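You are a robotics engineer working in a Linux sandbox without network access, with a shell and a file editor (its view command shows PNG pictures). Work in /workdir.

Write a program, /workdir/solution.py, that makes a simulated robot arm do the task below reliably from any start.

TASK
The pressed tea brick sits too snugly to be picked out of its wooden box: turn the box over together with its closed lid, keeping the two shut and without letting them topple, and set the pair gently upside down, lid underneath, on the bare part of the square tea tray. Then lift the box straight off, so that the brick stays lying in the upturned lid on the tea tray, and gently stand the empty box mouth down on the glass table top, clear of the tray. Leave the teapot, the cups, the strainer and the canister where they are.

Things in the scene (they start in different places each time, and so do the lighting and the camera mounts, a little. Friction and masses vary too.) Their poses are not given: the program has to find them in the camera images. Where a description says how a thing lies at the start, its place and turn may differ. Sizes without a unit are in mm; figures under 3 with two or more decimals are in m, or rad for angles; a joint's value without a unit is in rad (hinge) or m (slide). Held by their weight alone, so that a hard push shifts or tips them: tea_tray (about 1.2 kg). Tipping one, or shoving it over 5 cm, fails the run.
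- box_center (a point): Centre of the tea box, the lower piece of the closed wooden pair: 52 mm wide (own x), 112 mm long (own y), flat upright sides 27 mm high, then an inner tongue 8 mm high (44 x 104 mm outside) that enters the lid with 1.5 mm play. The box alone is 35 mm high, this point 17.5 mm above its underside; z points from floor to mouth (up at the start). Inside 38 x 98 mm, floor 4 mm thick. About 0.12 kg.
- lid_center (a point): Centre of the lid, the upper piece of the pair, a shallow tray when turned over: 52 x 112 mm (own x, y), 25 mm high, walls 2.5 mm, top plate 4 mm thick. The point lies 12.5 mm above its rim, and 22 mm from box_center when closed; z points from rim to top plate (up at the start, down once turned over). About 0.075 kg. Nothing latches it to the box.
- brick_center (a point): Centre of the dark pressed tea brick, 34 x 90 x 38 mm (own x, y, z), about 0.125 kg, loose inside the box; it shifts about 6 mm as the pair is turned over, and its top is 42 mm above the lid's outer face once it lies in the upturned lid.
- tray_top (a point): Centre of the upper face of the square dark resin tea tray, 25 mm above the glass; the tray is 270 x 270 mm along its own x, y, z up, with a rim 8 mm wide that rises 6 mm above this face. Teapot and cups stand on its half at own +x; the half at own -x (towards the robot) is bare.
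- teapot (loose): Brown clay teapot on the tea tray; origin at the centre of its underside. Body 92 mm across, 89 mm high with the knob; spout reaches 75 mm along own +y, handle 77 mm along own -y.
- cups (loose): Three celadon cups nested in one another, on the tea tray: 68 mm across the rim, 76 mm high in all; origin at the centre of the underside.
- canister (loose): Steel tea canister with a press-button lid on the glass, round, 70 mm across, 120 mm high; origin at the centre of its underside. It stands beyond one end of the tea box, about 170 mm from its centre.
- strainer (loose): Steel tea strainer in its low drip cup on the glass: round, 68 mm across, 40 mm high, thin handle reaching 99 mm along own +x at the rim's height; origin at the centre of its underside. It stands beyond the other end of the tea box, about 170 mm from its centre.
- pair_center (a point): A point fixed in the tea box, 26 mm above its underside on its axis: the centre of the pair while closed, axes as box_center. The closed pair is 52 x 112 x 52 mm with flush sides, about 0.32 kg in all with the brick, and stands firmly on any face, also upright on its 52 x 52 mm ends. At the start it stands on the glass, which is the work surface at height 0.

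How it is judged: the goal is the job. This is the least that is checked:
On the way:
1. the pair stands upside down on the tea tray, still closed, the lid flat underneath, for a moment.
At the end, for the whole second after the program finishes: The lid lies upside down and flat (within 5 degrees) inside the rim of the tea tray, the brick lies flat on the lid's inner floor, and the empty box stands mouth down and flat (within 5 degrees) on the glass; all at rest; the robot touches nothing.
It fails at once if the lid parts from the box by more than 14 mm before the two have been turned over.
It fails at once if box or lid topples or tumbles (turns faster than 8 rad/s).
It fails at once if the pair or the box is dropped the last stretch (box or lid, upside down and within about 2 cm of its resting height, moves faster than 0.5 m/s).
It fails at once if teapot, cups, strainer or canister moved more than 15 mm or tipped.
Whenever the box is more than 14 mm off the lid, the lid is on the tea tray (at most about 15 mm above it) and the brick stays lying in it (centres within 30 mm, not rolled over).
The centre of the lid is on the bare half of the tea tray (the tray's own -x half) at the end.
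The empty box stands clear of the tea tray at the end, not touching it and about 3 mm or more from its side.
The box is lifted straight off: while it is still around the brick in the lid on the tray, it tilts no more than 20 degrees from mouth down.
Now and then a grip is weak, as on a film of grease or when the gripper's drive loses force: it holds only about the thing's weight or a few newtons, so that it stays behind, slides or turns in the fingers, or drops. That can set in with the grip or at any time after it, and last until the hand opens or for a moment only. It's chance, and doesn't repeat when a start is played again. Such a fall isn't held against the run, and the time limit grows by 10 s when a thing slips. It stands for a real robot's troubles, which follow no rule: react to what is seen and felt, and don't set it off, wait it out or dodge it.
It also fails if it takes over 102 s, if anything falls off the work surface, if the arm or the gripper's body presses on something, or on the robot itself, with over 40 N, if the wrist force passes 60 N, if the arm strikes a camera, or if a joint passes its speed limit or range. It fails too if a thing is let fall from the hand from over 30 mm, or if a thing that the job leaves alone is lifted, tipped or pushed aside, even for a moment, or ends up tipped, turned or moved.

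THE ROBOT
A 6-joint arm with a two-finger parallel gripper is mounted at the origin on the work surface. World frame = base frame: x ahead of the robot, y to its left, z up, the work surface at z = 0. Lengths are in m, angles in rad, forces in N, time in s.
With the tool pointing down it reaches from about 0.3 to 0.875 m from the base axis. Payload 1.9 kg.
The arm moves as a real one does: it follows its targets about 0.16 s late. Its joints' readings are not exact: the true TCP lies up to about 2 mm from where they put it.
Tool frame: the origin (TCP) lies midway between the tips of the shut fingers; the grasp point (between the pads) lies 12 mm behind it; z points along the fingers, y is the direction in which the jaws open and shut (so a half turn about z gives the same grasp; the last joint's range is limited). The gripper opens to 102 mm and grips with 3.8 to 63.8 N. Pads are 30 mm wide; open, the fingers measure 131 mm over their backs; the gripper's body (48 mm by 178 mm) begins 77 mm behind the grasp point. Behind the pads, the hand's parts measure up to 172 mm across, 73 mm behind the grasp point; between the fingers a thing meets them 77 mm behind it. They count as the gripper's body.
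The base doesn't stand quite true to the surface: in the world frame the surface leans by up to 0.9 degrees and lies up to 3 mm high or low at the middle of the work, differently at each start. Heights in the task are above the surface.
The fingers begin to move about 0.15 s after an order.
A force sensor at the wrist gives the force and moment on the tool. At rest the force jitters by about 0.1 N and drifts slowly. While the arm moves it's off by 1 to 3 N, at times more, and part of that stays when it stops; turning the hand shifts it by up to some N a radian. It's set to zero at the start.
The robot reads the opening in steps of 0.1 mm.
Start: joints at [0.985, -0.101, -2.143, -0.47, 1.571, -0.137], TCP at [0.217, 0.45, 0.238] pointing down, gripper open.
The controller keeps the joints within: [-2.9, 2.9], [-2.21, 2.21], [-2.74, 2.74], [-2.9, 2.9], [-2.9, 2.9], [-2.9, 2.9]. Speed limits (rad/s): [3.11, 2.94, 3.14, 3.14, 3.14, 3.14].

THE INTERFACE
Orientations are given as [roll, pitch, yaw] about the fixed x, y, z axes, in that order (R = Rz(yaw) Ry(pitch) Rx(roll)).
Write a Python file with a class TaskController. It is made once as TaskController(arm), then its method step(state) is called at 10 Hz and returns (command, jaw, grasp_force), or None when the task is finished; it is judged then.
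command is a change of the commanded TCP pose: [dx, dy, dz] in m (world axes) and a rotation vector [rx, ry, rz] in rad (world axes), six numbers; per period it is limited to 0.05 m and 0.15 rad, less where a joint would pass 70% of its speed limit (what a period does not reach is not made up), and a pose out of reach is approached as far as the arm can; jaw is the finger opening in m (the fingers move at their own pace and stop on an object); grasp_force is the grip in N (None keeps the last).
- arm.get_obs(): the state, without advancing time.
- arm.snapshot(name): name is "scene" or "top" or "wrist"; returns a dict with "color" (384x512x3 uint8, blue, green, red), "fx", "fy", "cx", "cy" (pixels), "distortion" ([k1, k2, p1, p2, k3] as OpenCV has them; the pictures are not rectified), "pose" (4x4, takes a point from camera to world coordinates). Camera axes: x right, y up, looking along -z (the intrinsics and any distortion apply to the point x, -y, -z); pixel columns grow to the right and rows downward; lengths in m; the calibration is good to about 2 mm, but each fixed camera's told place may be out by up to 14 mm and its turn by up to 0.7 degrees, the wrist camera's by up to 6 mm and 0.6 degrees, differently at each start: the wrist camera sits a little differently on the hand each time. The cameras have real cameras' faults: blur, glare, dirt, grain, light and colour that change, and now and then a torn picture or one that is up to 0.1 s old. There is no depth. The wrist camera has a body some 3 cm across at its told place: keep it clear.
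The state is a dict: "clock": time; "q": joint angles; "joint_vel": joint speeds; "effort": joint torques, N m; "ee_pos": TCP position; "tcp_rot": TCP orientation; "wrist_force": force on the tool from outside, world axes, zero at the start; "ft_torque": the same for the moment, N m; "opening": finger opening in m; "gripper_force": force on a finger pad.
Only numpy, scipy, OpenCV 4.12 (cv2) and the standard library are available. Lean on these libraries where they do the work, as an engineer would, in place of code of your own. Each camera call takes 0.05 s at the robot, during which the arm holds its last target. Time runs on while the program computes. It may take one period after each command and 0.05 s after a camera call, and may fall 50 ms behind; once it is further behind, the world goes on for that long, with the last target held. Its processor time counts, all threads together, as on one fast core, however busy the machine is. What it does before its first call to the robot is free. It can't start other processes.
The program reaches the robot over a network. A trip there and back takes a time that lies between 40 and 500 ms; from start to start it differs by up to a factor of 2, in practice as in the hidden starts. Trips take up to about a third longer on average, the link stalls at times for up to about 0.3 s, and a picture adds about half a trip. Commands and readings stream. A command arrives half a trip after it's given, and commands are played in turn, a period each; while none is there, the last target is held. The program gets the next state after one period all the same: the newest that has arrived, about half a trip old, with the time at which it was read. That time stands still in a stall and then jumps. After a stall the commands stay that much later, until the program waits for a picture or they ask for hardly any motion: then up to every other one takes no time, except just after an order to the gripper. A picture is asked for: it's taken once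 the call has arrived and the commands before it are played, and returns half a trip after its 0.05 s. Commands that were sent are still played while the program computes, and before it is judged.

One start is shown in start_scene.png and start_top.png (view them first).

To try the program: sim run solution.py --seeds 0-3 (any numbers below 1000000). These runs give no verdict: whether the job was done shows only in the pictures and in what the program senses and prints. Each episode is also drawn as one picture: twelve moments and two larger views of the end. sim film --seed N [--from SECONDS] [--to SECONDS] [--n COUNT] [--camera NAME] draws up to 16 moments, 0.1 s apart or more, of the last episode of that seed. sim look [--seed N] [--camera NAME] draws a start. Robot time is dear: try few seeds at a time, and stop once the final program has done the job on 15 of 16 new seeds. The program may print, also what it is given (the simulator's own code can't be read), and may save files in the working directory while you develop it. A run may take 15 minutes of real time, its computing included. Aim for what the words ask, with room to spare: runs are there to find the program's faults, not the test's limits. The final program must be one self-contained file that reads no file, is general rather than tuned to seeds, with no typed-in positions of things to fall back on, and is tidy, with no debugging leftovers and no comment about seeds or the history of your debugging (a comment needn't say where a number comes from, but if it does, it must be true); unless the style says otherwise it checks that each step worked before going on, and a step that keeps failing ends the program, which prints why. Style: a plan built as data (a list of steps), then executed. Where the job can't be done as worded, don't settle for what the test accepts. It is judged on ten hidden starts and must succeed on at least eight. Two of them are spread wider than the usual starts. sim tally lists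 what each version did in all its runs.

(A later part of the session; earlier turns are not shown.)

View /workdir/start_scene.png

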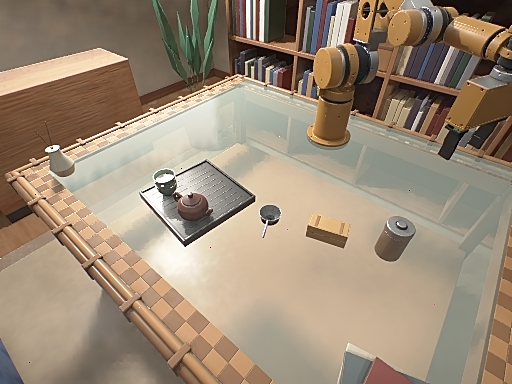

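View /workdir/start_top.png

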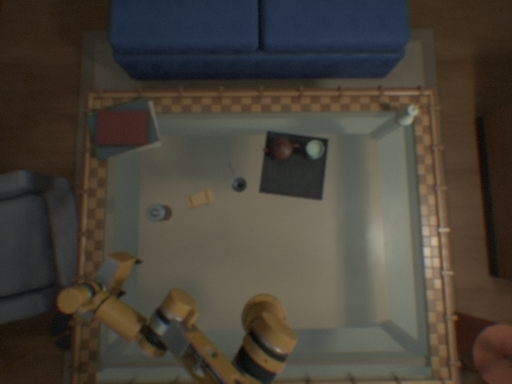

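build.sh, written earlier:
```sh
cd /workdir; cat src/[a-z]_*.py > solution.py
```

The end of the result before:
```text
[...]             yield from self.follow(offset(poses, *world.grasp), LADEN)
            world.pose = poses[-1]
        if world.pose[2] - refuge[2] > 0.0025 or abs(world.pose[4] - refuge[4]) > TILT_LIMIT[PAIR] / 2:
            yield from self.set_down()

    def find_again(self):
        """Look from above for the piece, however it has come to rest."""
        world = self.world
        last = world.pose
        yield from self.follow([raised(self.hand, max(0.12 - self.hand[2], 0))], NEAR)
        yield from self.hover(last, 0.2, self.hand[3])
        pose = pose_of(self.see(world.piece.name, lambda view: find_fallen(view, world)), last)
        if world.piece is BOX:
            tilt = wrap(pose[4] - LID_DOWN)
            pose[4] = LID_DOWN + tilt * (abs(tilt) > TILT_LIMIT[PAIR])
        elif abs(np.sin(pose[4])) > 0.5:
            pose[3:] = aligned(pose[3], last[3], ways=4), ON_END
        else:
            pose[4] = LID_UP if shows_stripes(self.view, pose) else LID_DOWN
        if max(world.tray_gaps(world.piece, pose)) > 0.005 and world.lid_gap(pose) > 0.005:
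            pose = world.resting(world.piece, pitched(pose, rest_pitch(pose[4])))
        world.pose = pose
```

```bash
cd /workdir && sh dev/build.sh && wc -l solution.py && sed -n 1,460p solution.py
```

```bash
cd /workdir && sed -n 460,900p solution.py
```

```bash
cd /workdir && sed -n 900,1320p solution.py
```

```text
1349 solution.py
"""Turn the closed tea box over onto the tea tray, then lift the box off the brick.

The pair is turned over in two quarter turns about the jaws' axis, with a regrip while it stands on
its end. It is kept a few millimetres above whatever lies below, and it crosses the tray's rim
standing on end, so that box and lid stay together if a grip fails.

make_plan() builds the list of steps from the state of the world and TaskController executes it.
When a step's check fails, the piece is put down and looked at, and a new plan is made.

A pose is (x, y, z, heading, pitch): a turn by heading about the vertical, then by pitch about the
own y axis. A piece has x along its length and z towards the lid, so its pitch is 0 at the start, 90
degrees on end and 180 degrees turned over. The hand has its origin at the grasp point, x towards
the wrist camera, y along the jaws' travel and z towards the wrist.
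"""
from collections import Counter, deque, namedtuple
from contextlib import suppress
from dataclasses import dataclass, field, replace
from functools import cached_property, partial
from itertools import product

import cv2
import numpy as np
from scipy.ndimage import map_coordinates, uniform_filter1d
from scipy.optimize import least_squares
from scipy.spatial.transform import Rotation

cv2.setNumThreads(1)

# ---------------------------------------------------------------------------------------- things

LID_UP, ON_END, LID_DOWN = 0.0, np.pi / 2, np.pi
WIDTH = 0.052
Piece = namedtuple("Piece", "name length height tongue weight")
PAIR = Piece("pair", 0.112, 0.052, 0.0, 3.1)
BOX = Piece("box", 0.112, 0.035, 0.008, 1.2)
LID = Piece("lid", 0.112, 0.025, 0.0, 0.7)
BRICK_TOP = 0.042                       # above the tray, when it lies in the lid
TRAY_HALF, TRAY_FACE, RIM_WIDTH, RIM_HEIGHT = 0.135, 0.025, 0.008, 0.006
TRAY_HEIGHT = TRAY_FACE + RIM_HEIGHT
NEIGHBOUR_DISTANCE = 0.170              # of canister and strainer from the pair
Round = namedtuple("Round", "radius height")
CANISTER, STRAINER = Round(0.035, 0.120), Round(0.034, 0.040)
TEAPOT, CUPS = Round(0.046, 0.089), Round(0.034, 0.076)
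STRAINER_HANDLE, TEAPOT_SPOUT = 0.099, 0.077

# ----------------------------------------------------------------------------------------- robot

PERIOD = 0.1
SHOULDER_HEIGHT, SIDE_OFFSET, UPPER_ARM, FOREARM, WRIST_LINK = 0.287, 0.0683, 0.3561, 0.3591, 0.2112
HAND_LENGTH = 0.228                     # from the grasp point to the last two joints' crossing
SENSOR_LEVER = 0.2                      # from the grasp point to the force sensor
JOINT_LIMITS = np.array([2.9, 2.21, 2.74, 2.9, 2.9, 2.9])
FINGERTIP, PAD_HALF, PALM, PALM_HALF, FULL_OPENING = 0.012, 0.015, 0.073, 0.024, 0.102
HAND_TO_TOOL = np.array([[1, 0, 0, 0], [0, -1, 0, 0], [0, 0, -1, -FINGERTIP], [0, 0, 0, 1.0]])
HAND_BALLS = np.array(                  # x, y, z, radius: fingers, body, wrist and camera
    [(x, y, z, 0.006) for x, y, z in product((-0.01, 0.01), (-0.046, 0.046), (-0.006, 0.02, 0.05))]
    + [(x, y, z, 0.008) for x, y, z in product((-0.018, 0.018), np.linspace(-0.083, 0.083, 7), (0.079, 0.11, 0.15))]
    + [(0, 0, z, 0.05) for z in (0.19, 0.24, 0.28)]
    + [(0.074, -0.022, 0.158, 0.022)])


class Trouble(Exception):
    """A step's check failed; another try may work."""


class Hopeless(Exception):
    """The job cannot be carried on."""


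# -------------------------------------------------------------------------------------- geometry

def wrap(angle, about=0.0):
    """The same direction within half a turn of `about`."""
    return (angle - about + np.pi) % (2 * np.pi) + about - np.pi


def aligned(heading, near, ways=2):
    """Of the evenly spaced headings at which a thing looks the same, the one closest to `near`."""
    return near + wrap(ways * (heading - near)) / ways


def direction(heading):
    return np.stack([np.cos(heading), np.sin(heading)], -1)


def azimuth(pose):
    return np.arctan2(pose[..., 1], pose[..., 0])


def rigid(rotation, position):
    matrix = np.zeros(np.shape(position)[:-1] + (4, 4))
    matrix[..., :3, :3], matrix[..., :3, 3], matrix[..., 3, 3] = rotation, position, 1
    return matrix


def frame(pose):
    """The 4x4 matrix of each pose."""
    pose = np.asarray(pose, float)
    ch, sh, cp, sp = np.cos(pose[..., 3]), np.sin(pose[..., 3]), np.cos(pose[..., 4]), np.sin(pose[..., 4])
    rows = np.stack([ch * cp, -sh, ch * sp, sh * cp, ch, sh * sp, -sp, 0 * sp, cp], -1)
    return rigid(rows.reshape(pose.shape[:-1] + (3, 3)), pose[..., :3])


def pose_of(matrix, near):
    """The pose of a matrix without its roll, with angles near those of the pose `near`."""
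    heading = np.arctan2(-matrix[0, 1], matrix[1, 1])
    pitch = np.arctan2(-matrix[2, 0], matrix[2, 2])
    return np.r_[matrix[:3, 3], wrap(heading, near[3]), wrap(pitch, near[4])]


def transform(matrix, points):
    return points @ np.swapaxes(matrix[..., :3, :3], -1, -2) + matrix[..., None, :3, 3]


def offset(pose, along=0.0, up=0.0, pitch=0.0):
    """Each pose shifted along its own x and z and pitched."""
    moved = np.array(pose, float)
    moved[..., :3] = transform(frame(pose), np.array([[along, 0, up]]))[..., 0, :]
    moved[..., 4] += pitch
    return moved


def offset_between(pose, other):
    """The arguments of offset() that lead from `pose` to `other`."""
    along, _, up = transform(np.linalg.inv(frame(pose)), other[None, :3])[0]
    return along, up, other[4] - pose[4]


def raised(pose, height):
    return pose + [0, 0, height, 0, 0]


def half_extent(piece, pitch):
    """Half the length and half the height of a pitched piece, measured level and upright."""
    cos, sin = np.abs(np.cos(pitch)), np.abs(np.sin(pitch))
    return (piece.length * cos + piece.height * sin) / 2, (piece.length * sin + piece.height * cos) / 2


def rectangle_gaps(piece, pose, centre, half):
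    """How far a piece's footprint is outside, and how far inside, the rectangle at pose `centre`."""
    shift, turn = pose[..., :2] - centre[:2], pose[..., 3] - centre[3]
    distance = np.abs(shift @ direction(centre[3] + np.array([0, np.pi / 2])).T)
    slant = np.abs(direction(turn))
    extent = half_extent(piece, pose[..., 4])[0][..., None] * slant + WIDTH / 2 * slant[..., ::-1]
    return (distance - extent - half).max(-1), (half - distance - extent).min(-1)


def solve_arm(hand):
    """Joint angles for each hand pose, and the places of the two ends of the wrist link."""
    axes = frame(hand)
    wrist = hand[..., :3] + HAND_LENGTH * axes[..., :3, 2]
    reach = np.sqrt(np.maximum((wrist[..., :2] ** 2).sum(-1) - SIDE_OFFSET ** 2, 1e-6))
    q1 = azimuth(wrist) - np.arctan2(SIDE_OFFSET, reach)
    turn, pitch = hand[..., 3] - q1, hand[..., 4]
    q5 = np.arccos(np.sin(turn) * np.sin(pitch))
    slope = np.arctan2(np.cos(pitch), -np.cos(turn) * np.sin(pitch))
    q6 = -wrap(np.arctan2(np.sin(turn) * np.cos(pitch), np.cos(turn)), turn)
    out, up = reach - WRIST_LINK * np.sin(slope), wrist[..., 2] - WRIST_LINK * np.cos(slope) - SHOULDER_HEIGHT
    bend = np.arccos(np.clip((out ** 2 + up ** 2 - UPPER_ARM ** 2 - FOREARM ** 2) / (2 * UPPER_ARM * FOREARM), -1, 1))
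    q2 = np.arctan2(out, up) - np.arctan2(FOREARM * np.sin(bend), UPPER_ARM + FOREARM * np.cos(bend))
    link = WRIST_LINK * np.stack([np.cos(q1) * np.sin(slope), np.sin(q1) * np.sin(slope), np.cos(slope)], -1)
    return np.stack([q1, q2, -bend, slope - q2 - bend, q5, q6], -1), wrist, wrist - link


# ---------------------------------------------------------------------------------------- vision

# Weights on the logarithms of blue, green and red that tell a thing from its surroundings.
WOODEN, DARK, REDDISH, PALE = np.float32([[-1, 0.5, 0.5], [-0.1, -0.1, -0.1], [0, -1, 1], [0, 0.5, -0.3]])
Fit = namedtuple("Fit", "matrix support")
GOOD_FIT, CLOSE_FIT = 0.55, 0.75        # supports: believable, and beyond doubt


class View:
    """A rectified picture and the camera that took it. `hand` is (matrix, opening) for the wrist's."""

    def __init__(self, shot, hand=None):
        self.intrinsics = np.array([[shot["fx"], 0, shot["cx"]], [0, shot["fy"], shot["cy"]], [0, 0, 1]])
        self.camera = shot["pose"] @ np.diag([1.0, -1, -1, 1])
        self.eye = self.camera[:3, 3]
        self.projection = self.intrinsics @ np.linalg.inv(self.camera)[:3]
        self.hand = hand
        image = cv2.undistort(cv2.medianBlur(shot["color"], 3), self.intrinsics, np.asarray(shot["distortion"]))
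        self.image = cv2.GaussianBlur(image.astype(np.float32), (0, 0), 0.7) + 8

    def project(self, points):
        scaled = points @ self.projection[:, :3].T + self.projection[:, 3]
        return scaled[..., :2] / scaled[..., 2:]

    def sample(self, pixels):
        return cv2.remap(self.image, pixels.astype(np.float32), None, cv2.INTER_LINEAR, borderMode=cv2.BORDER_REPLICATE)

    def shows(self, points):
        """Which points are within the picture and not behind the hand."""
        pixels = self.project(points)
        seen = ((pixels > 4) & (pixels < np.array(self.image.shape[1::-1]) - 5)).all(-1)
        if self.hand is not None:
            matrix, opening = self.hand
            local = transform(np.linalg.inv(matrix), np.vstack([self.eye, points]))
            eye, rays = local[0], local[1:] - local[0]
            seen &= eye[0] + rays[:, 0] * (PALM - eye[2]) / rays[:, 2] > PALM_HALF
            for side, depth in product((-1, 1), (0.004, 0.015)):
                share = (side * (opening / 2 + depth) - eye[1]) / rays[:, 1]
                x, _, z = (eye + share[:, None] * rays).T
                seen &= ~((share > 0) & (share < 1) & (x < PAD_HALF + 0.003) & (z > -FINGERTIP - 0.005))
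        return seen

    def uncovered(self):
        """A mask of the pixels that the hand does not cover."""
        height, width = self.image.shape[:2]
        pixels = np.stack(np.meshgrid(np.arange(2, width, 4), np.arange(2, height, 4), [1]), -1).reshape(-1, 3)
        points = transform(self.camera, 0.4 * pixels @ np.linalg.inv(self.intrinsics).T)
        return cv2.resize(self.shows(points).reshape(height // 4, -1).astype(np.float32), (width, height))

    def features(self, colour):
        """Per pixel: the edge direction as a doubled angle, whatever its contrast, and the colour above the usual."""
        logarithm = np.log(self.image)
        dx, dy = (cv2.Sobel(logarithm, -1, *order, scale=1 / 8) for order in ((1, 0), (0, 1)))
        xx, yy, xy = (cv2.transform(a * b, np.ones((1, 3))) for a, b in ((dx, dx), (dy, dy), (dx, dy)))
        strength = xx + yy + 3 * np.median((xx + yy)[::4, ::4]) + 2e-4
        tint, mask = logarithm @ colour, self.uncovered()
        tint -= np.median(tint[::4, ::4][mask[::4, ::4] > 0])
        return cv2.GaussianBlur(cv2.merge([(xx - yy) / strength, 2 * xy / strength, tint]) * mask[..., None], (0, 0), 1.0)

    @cached_property
    def wood(self):
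        return self.features(WOODEN)


def corners(piece):
    """The corners of a piece's flat sides in its own frame."""
    return np.array(list(product((-piece.length / 2, piece.length / 2), (-WIDTH / 2, WIDTH / 2),
                                 (-piece.height / 2, piece.height / 2 - piece.tongue))))


TRAY_CORNERS = np.array(list(product((-TRAY_HALF, TRAY_HALF), (-TRAY_HALF, TRAY_HALF), (-TRAY_HEIGHT, 0))))


def drum(*rings):
    """Points of a round body from (radius, height) rings."""
    circle = direction(np.linspace(0, 2 * np.pi, 32, endpoint=False))
    return np.vstack([np.c_[radius * circle, np.full(len(circle), height)] for radius, height in rings])


def silhouette(pixels, half):
    """A template for View.features() of the convex hull of pixels, which are counted from its middle."""
    hull = (cv2.convexHull(pixels.astype(np.float32)) + half) * 16
    mask = cv2.fillConvexPoly(np.zeros((2 * half + 1,) * 2, np.uint8), hull.astype(np.int32), 255, cv2.LINE_AA, 4) / np.float32(255)
    soft = cv2.GaussianBlur(mask, (0, 0), 1.0)
    dx, dy = cv2.Sobel(soft, -1, 1, 0), cv2.Sobel(soft, -1, 0, 1)
    band = mask - cv2.GaussianBlur(mask, (0, 0), 4.0)
    edge = (dx * dx + dy * dy).sum()
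    return cv2.merge([(dx * dx - dy * dy) / edge, 2 * dx * dy / edge, 4 * band / np.abs(band).sum()])


def search(view, features, shape, pose, radius, turns=(0,), allowed=None):
    """Slide a convex shape's silhouette over the picture, within `radius` of `pose` and at `turns` degrees from it.

    Returns the best score and its pose. `allowed` may restrict the places, given as rows of (x, y).
    """
    stride = max(1, int(0.002 * view.intrinsics[0, 0] / np.linalg.norm(pose[:3] - view.eye)))
    coarse = cv2.blur(features, (stride, stride))[::stride, ::stride]
    rows, columns = np.indices(coarse.shape[:2]).reshape(2, -1)
    plane = view.projection @ np.array([[1, 0, 0], [0, 1, 0], [0, 0, pose[2]], [0, 0, 1]])
    places = cv2.perspectiveTransform(np.c_[columns, rows][None] * float(stride), np.linalg.inv(plane))[0]
    kept = np.flatnonzero(np.hypot(*(places - pose[:2]).T) < radius)
    if allowed is not None and len(kept):
        kept = kept[allowed(places[kept])]
    if not len(kept):
        return -np.inf, pose
    rows, columns, places = rows[kept], columns[kept], places[kept]

    poses = pose + np.outer(np.radians(turns), [0, 0, 0, 1, 0])
    outlines = (view.project(transform(frame(poses), shape)) - view.project(pose[:3])) / stride
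    half = int(np.abs(outlines).max()) + 9
    padded = cv2.copyMakeBorder(coarse, *[half] * 4, cv2.BORDER_CONSTANT)
    window = padded[rows.min():rows.max() + 2 * half + 1, columns.min():columns.max() + 2 * half + 1]
    scores = np.array([cv2.matchTemplate(window, silhouette(outline, half), cv2.TM_CCORR) for outline in outlines])
    scores = scores[:, rows - rows.min(), columns - columns.min()]
    turn, place = np.unravel_index(scores.argmax(), scores.shape)
    return scores[turn, place], np.r_[places[place], poses[turn, 2:]]


def cuboid_edges(view, matrix, points):
    """The edges of a cuboid that face the camera: (start, end, a point inside or None for a crease)."""
    eye = transform(np.linalg.inv(matrix), view.eye[None])[0]
    bounds = np.array([points.min(0), points.max(0)])
    facing = np.array([bounds[0] - eye, eye - bounds[1]]) / np.linalg.norm(eye)
    edges = []
    for axis, first, second in product(range(3), (0, 1), (0, 1)):
        b, c = (axis + 1) % 3, (axis + 2) % 3
        less, more = sorted((facing[first, b], facing[second, c]))
        if less <= 0 < more or less > 0.15:             # a crease beside a face seen edge-on is too close to the outline
            ends = bounds.copy()
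            ends[:, b], ends[:, c] = bounds[first, b], bounds[second, c]
            edges.append((*ends, None if less > 0 else bounds.mean(0)))
    return edges


def edge_samples(view, matrix, edges, masked):
    """Points along the edges, with their outward normals in the picture and 1 on the outline, else 0."""
    parts = []
    for start, end, inside in edges:
        a, b = view.project(transform(matrix, np.array([start, end])))
        length = np.linalg.norm(b - a)
        count = int(min(length / 5, 30))
        if count < 1:
            continue
        normal = np.array([a[1] - b[1], b[0] - a[0]]) / length
        if inside is not None:
            normal *= np.sign(normal @ (a - view.project(transform(matrix, inside[None]))[0]))
        points = np.linspace(start, end, count + 2)[1:-1]
        parts.append(np.c_[points, np.tile([*normal, inside is not None], (count, 1))])
    rows = np.vstack(parts)
    if masked:
        rows = rows[view.shows(transform(matrix, rows[:, :3]))]
    return rows[:, :3], rows[:, 3:5], rows[:, 5]


def find_edges(view, pixels, normals, outline, colour, reach):
    """For each pixel, the distance along its normal to the likeliest edge, and whether that is distinct."""
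    steps = np.arange(-reach - 1, reach + 1.01, 0.5)
    line = pixels[:, None] + steps[:, None] * normals[:, None]
    along = normals[:, None, ::-1] * [1, -1]
    profile = np.mean([view.sample(line + shift * along) for shift in (-2, 0, 2)], 0)
    drop = np.log(profile[:, :-4] / profile[:, 4:]) @ colour
    contrast = np.linalg.norm(profile[:, :-4] - profile[:, 4:], axis=-1) / profile.mean((1, 2))[:, None]
    likelihood = contrast * np.exp(outline[:, None] * np.tanh(drop / 0.04))
    index = (likelihood * np.exp(-0.5 * (steps[2:-2] / reach) ** 2)).argmax(1)
    light = profile ** 2                    # blur mixes light, so an edge lies halfway in light
    near = np.abs(np.arange(contrast.shape[1]) - index[:, None]) <= 3
    slope = near * np.linalg.norm(light[:, :-4] - light[:, 4:], axis=-1)
    weights = np.maximum(slope - 0.6 * slope.max(1, keepdims=True), 0) + 1e-9
    drop, contrast, likelihood = (values[np.arange(len(index)), index] for values in (drop, contrast, likelihood))
    right_way = (outline == 0) | (drop > np.where(contrast > 0.5, -0.04, 0.01))
    return weights @ steps[2:-2] / weights.sum(1), right_way & (likelihood > 0.06)


def fit_edges(view, start, edges_of, colour, spread, reaches=(8, 4, 3), masked=True):
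    """Move a body until its edges lie on the picture's.

    `spread` is the expected error of `start` along and about its own axes. The support is the share
    of the edges that was found where the result puts them.
    """
    def moved(change):
        return start @ rigid(Rotation.from_rotvec(change[3:] * spread[3:]).as_matrix(), change[:3] * spread[:3])

    def misses(change):
        return ((view.project(transform(moved(change), points)) - targets) * normals).sum(1)

    spread, change = np.asarray(spread), np.zeros(6)
    for reach in reaches:
        matrix = moved(change)
        points, normals, outline = edge_samples(view, matrix, edges_of(matrix), masked)
        if len(points) < 12:
            return Fit(start, 0.0)
        pixels = view.project(transform(matrix, points))
        distance, distinct = find_edges(view, pixels, normals, outline, colour, reach)
        targets = pixels + distance[:, None] * normals
        change = least_squares(lambda x: np.r_[np.arctan(misses(x) * 4 / reach) * distinct, 2 * x], change,
                               max_nfev=8, ftol=1e-3).x
    return Fit(moved(change), float(np.mean(distinct & (np.abs(misses(change)) < 1.5))))


def fit_cuboid(view, start, points, colour, spread, **options):
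    return fit_edges(view, start, lambda matrix: cuboid_edges(view, matrix, points), colour, spread, **options)


def finger_edges():
    """The outline of the wide-open fingertips as the wrist camera sees it, in the hand's frame."""
    face, back, tip = FULL_OPENING / 2 + 0.0005, FULL_OPENING / 2 + 0.009, -FINGERTIP
    lines = [((PAD_HALF, face + 0.002, tip), (PAD_HALF, back, tip)), ((PAD_HALF, face, tip), (-PAD_HALF, face, tip)),
             ((-PAD_HALF, face, tip), (-PAD_HALF, face, -tip)), ((PAD_HALF, back, tip), (PAD_HALF, back, -tip))]
    return [tuple(np.array([*line, (0, face + 0.004, 0)]) * [1, side, 1]) for line in lines for side in (-1, 1)]


def calibrate_wrist(view):
    """The wrist camera's mounting error, as a motion in the hand's frame, from where the fingers appear."""
    hand = view.hand[0]
    starts = (hand @ frame([x, y, 0, 0, 0]) for x, y in product((-0.003, 0.003), repeat=2))
    fit = max((fit_edges(view, start, lambda _: finger_edges(), DARK, [0.004] * 3 + [0.005] * 3,
                         reaches=(10, 5, 3), masked=False) for start in starts), key=lambda fit: fit.support)
    return Fit(np.linalg.inv(fit.matrix) @ hand, fit.support)


def on_table(places):
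    """Which places lie on the part of the glass where the arm can work."""
    distance = np.linalg.norm(places[..., :2], axis=-1)
    return (distance > 0.33) & (distance < 0.88) & (np.abs(places[..., :2] - [0.54, 0]) < [0.28, 0.52]).all(-1)


def spot_tray(view):
    """The tray's rough pose in the picture from above. Its origin is level with the top of the rim."""
    features = view.features(DARK)
    middle = np.array([0.55, 0, TRAY_HEIGHT, 0, 0])
    _, pose = search(view, features, TRAY_CORNERS, middle, 0.6, range(-40, 50, 10), on_table)
    return search(view, features, TRAY_CORNERS, pose, 0.03, range(-6, 7, 2))[1]


def spot_pair(top, scene, tray):
    """Rough poses at which the pair may lie, the likeliest first."""
    def free(places):
        local = (places - tray[:2]) @ direction(tray[3] + np.array([0, np.pi / 2])).T
        allowed = on_table(places) & (np.abs(local).max(1) > TRAY_HALF + WIDTH)
        for _, pose in found:
            allowed &= np.linalg.norm(places - pose[:2], axis=1) > PAIR.length / 2
        return allowed

    found, shape = [], corners(PAIR)
    middle = np.array([0.55, 0, PAIR.height / 2, 0, LID_UP])
    for _ in range(3):
        _, pose = search(top, top.wood, shape, middle, 0.6, range(0, 180, 15), free)
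        score, pose = search(top, top.wood, shape, pose, 0.02, range(-12, 13, 4))
        found.append((score + search(scene, scene.wood, shape, pose, 0.04)[0], pose))
    return [pose for _, pose in sorted(found, key=lambda result: -result[0])]


def fit_tray(view, rough):
    """The tray's pose from close by."""
    _, pose = search(view, view.features(DARK), TRAY_CORNERS, rough, 0.05, (-3, 0, 3))
    return fit_cuboid(view, frame(pose), TRAY_CORNERS, DARK, [0.01, 0.01, 0.008, 0.008, 0.008, 0.05])


def spot_tea_set(view, tray):
    """The places of teapot and cups on the tray."""
    middle = offset(tray, along=TRAY_HALF / 2, up=-RIM_HEIGHT)
    pot = drum((0.7 * TEAPOT.radius, 0.005), (TEAPOT.radius, 0.035), (0.7 * TEAPOT.radius, 0.065))
    cups = drum((0.5 * CUPS.radius, 0), (CUPS.radius, 0.035), (CUPS.radius, CUPS.height))
    return [search(view, view.features(colour), shape, middle, 0.11)[1] for shape, colour in ((pot, REDDISH), (cups, PALE))]


def spot_neighbours(views, pair):
    """The places of canister and strainer; the last view is the one they are measured in."""
    canister = drum((CANISTER.radius, 0), (CANISTER.radius, CANISTER.height - 0.006))
    strainer = drum((0.75 * STRAINER.radius, 0), (STRAINER.radius, STRAINER.height))
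    ends = [offset(pair, along=side * NEIGHBOUR_DISTANCE, up=-PAIR.height / 2) for side in (1, -1)]
    scores = np.zeros(2)
    for view in views:
        features = view.features(0 * DARK)
        found = [[search(view, features, shape, end, 0.04) for shape, end in zip((canister, strainer), order)]
                 for order in (ends, ends[::-1])]
        scores += [tall[0] + low[0] for tall, low in found]
    return [pose for _, pose in found[scores.argmax()]]


def spot_handle(view, strainer):
    """The direction of the strainer's handle: the ray along which a thin line stands out most."""
    rays = direction(np.radians(np.arange(0, 360, 2)))[:, None]
    on_ray = strainer[:2] + rays * np.linspace(STRAINER.radius + 0.015, STRAINER_HANDLE, 12)[:, None]
    left, middle, right = (np.log(view.sample(view.project(np.dstack(
        [on_ray + shift * rays[..., ::-1] * [1, -1], np.full(on_ray.shape[:2], strainer[2] + STRAINER.height)]))).mean(-1))
        for shift in (-0.006, 0, 0.006))
    return rays[np.median(np.abs(2 * middle - left - right) - np.abs(left - right), axis=1).argmax(), 0]


def fit_resting(view, piece, pose, radius, turns=(0,), tilt=0.01, allowed=None):
    """Find a piece that rests within `radius` of `pose`, at about its height and within about `tilt` of it."""
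    score, pose = search(view, view.wood, corners(piece), pose, radius, turns, allowed)
    if score == -np.inf:
        return Fit(frame(pose), 0.0)
    level, pitched = frame(pose * [1, 1, 1, 1, 0]), frame([0, 0, 0, 0, pose[4]])
```

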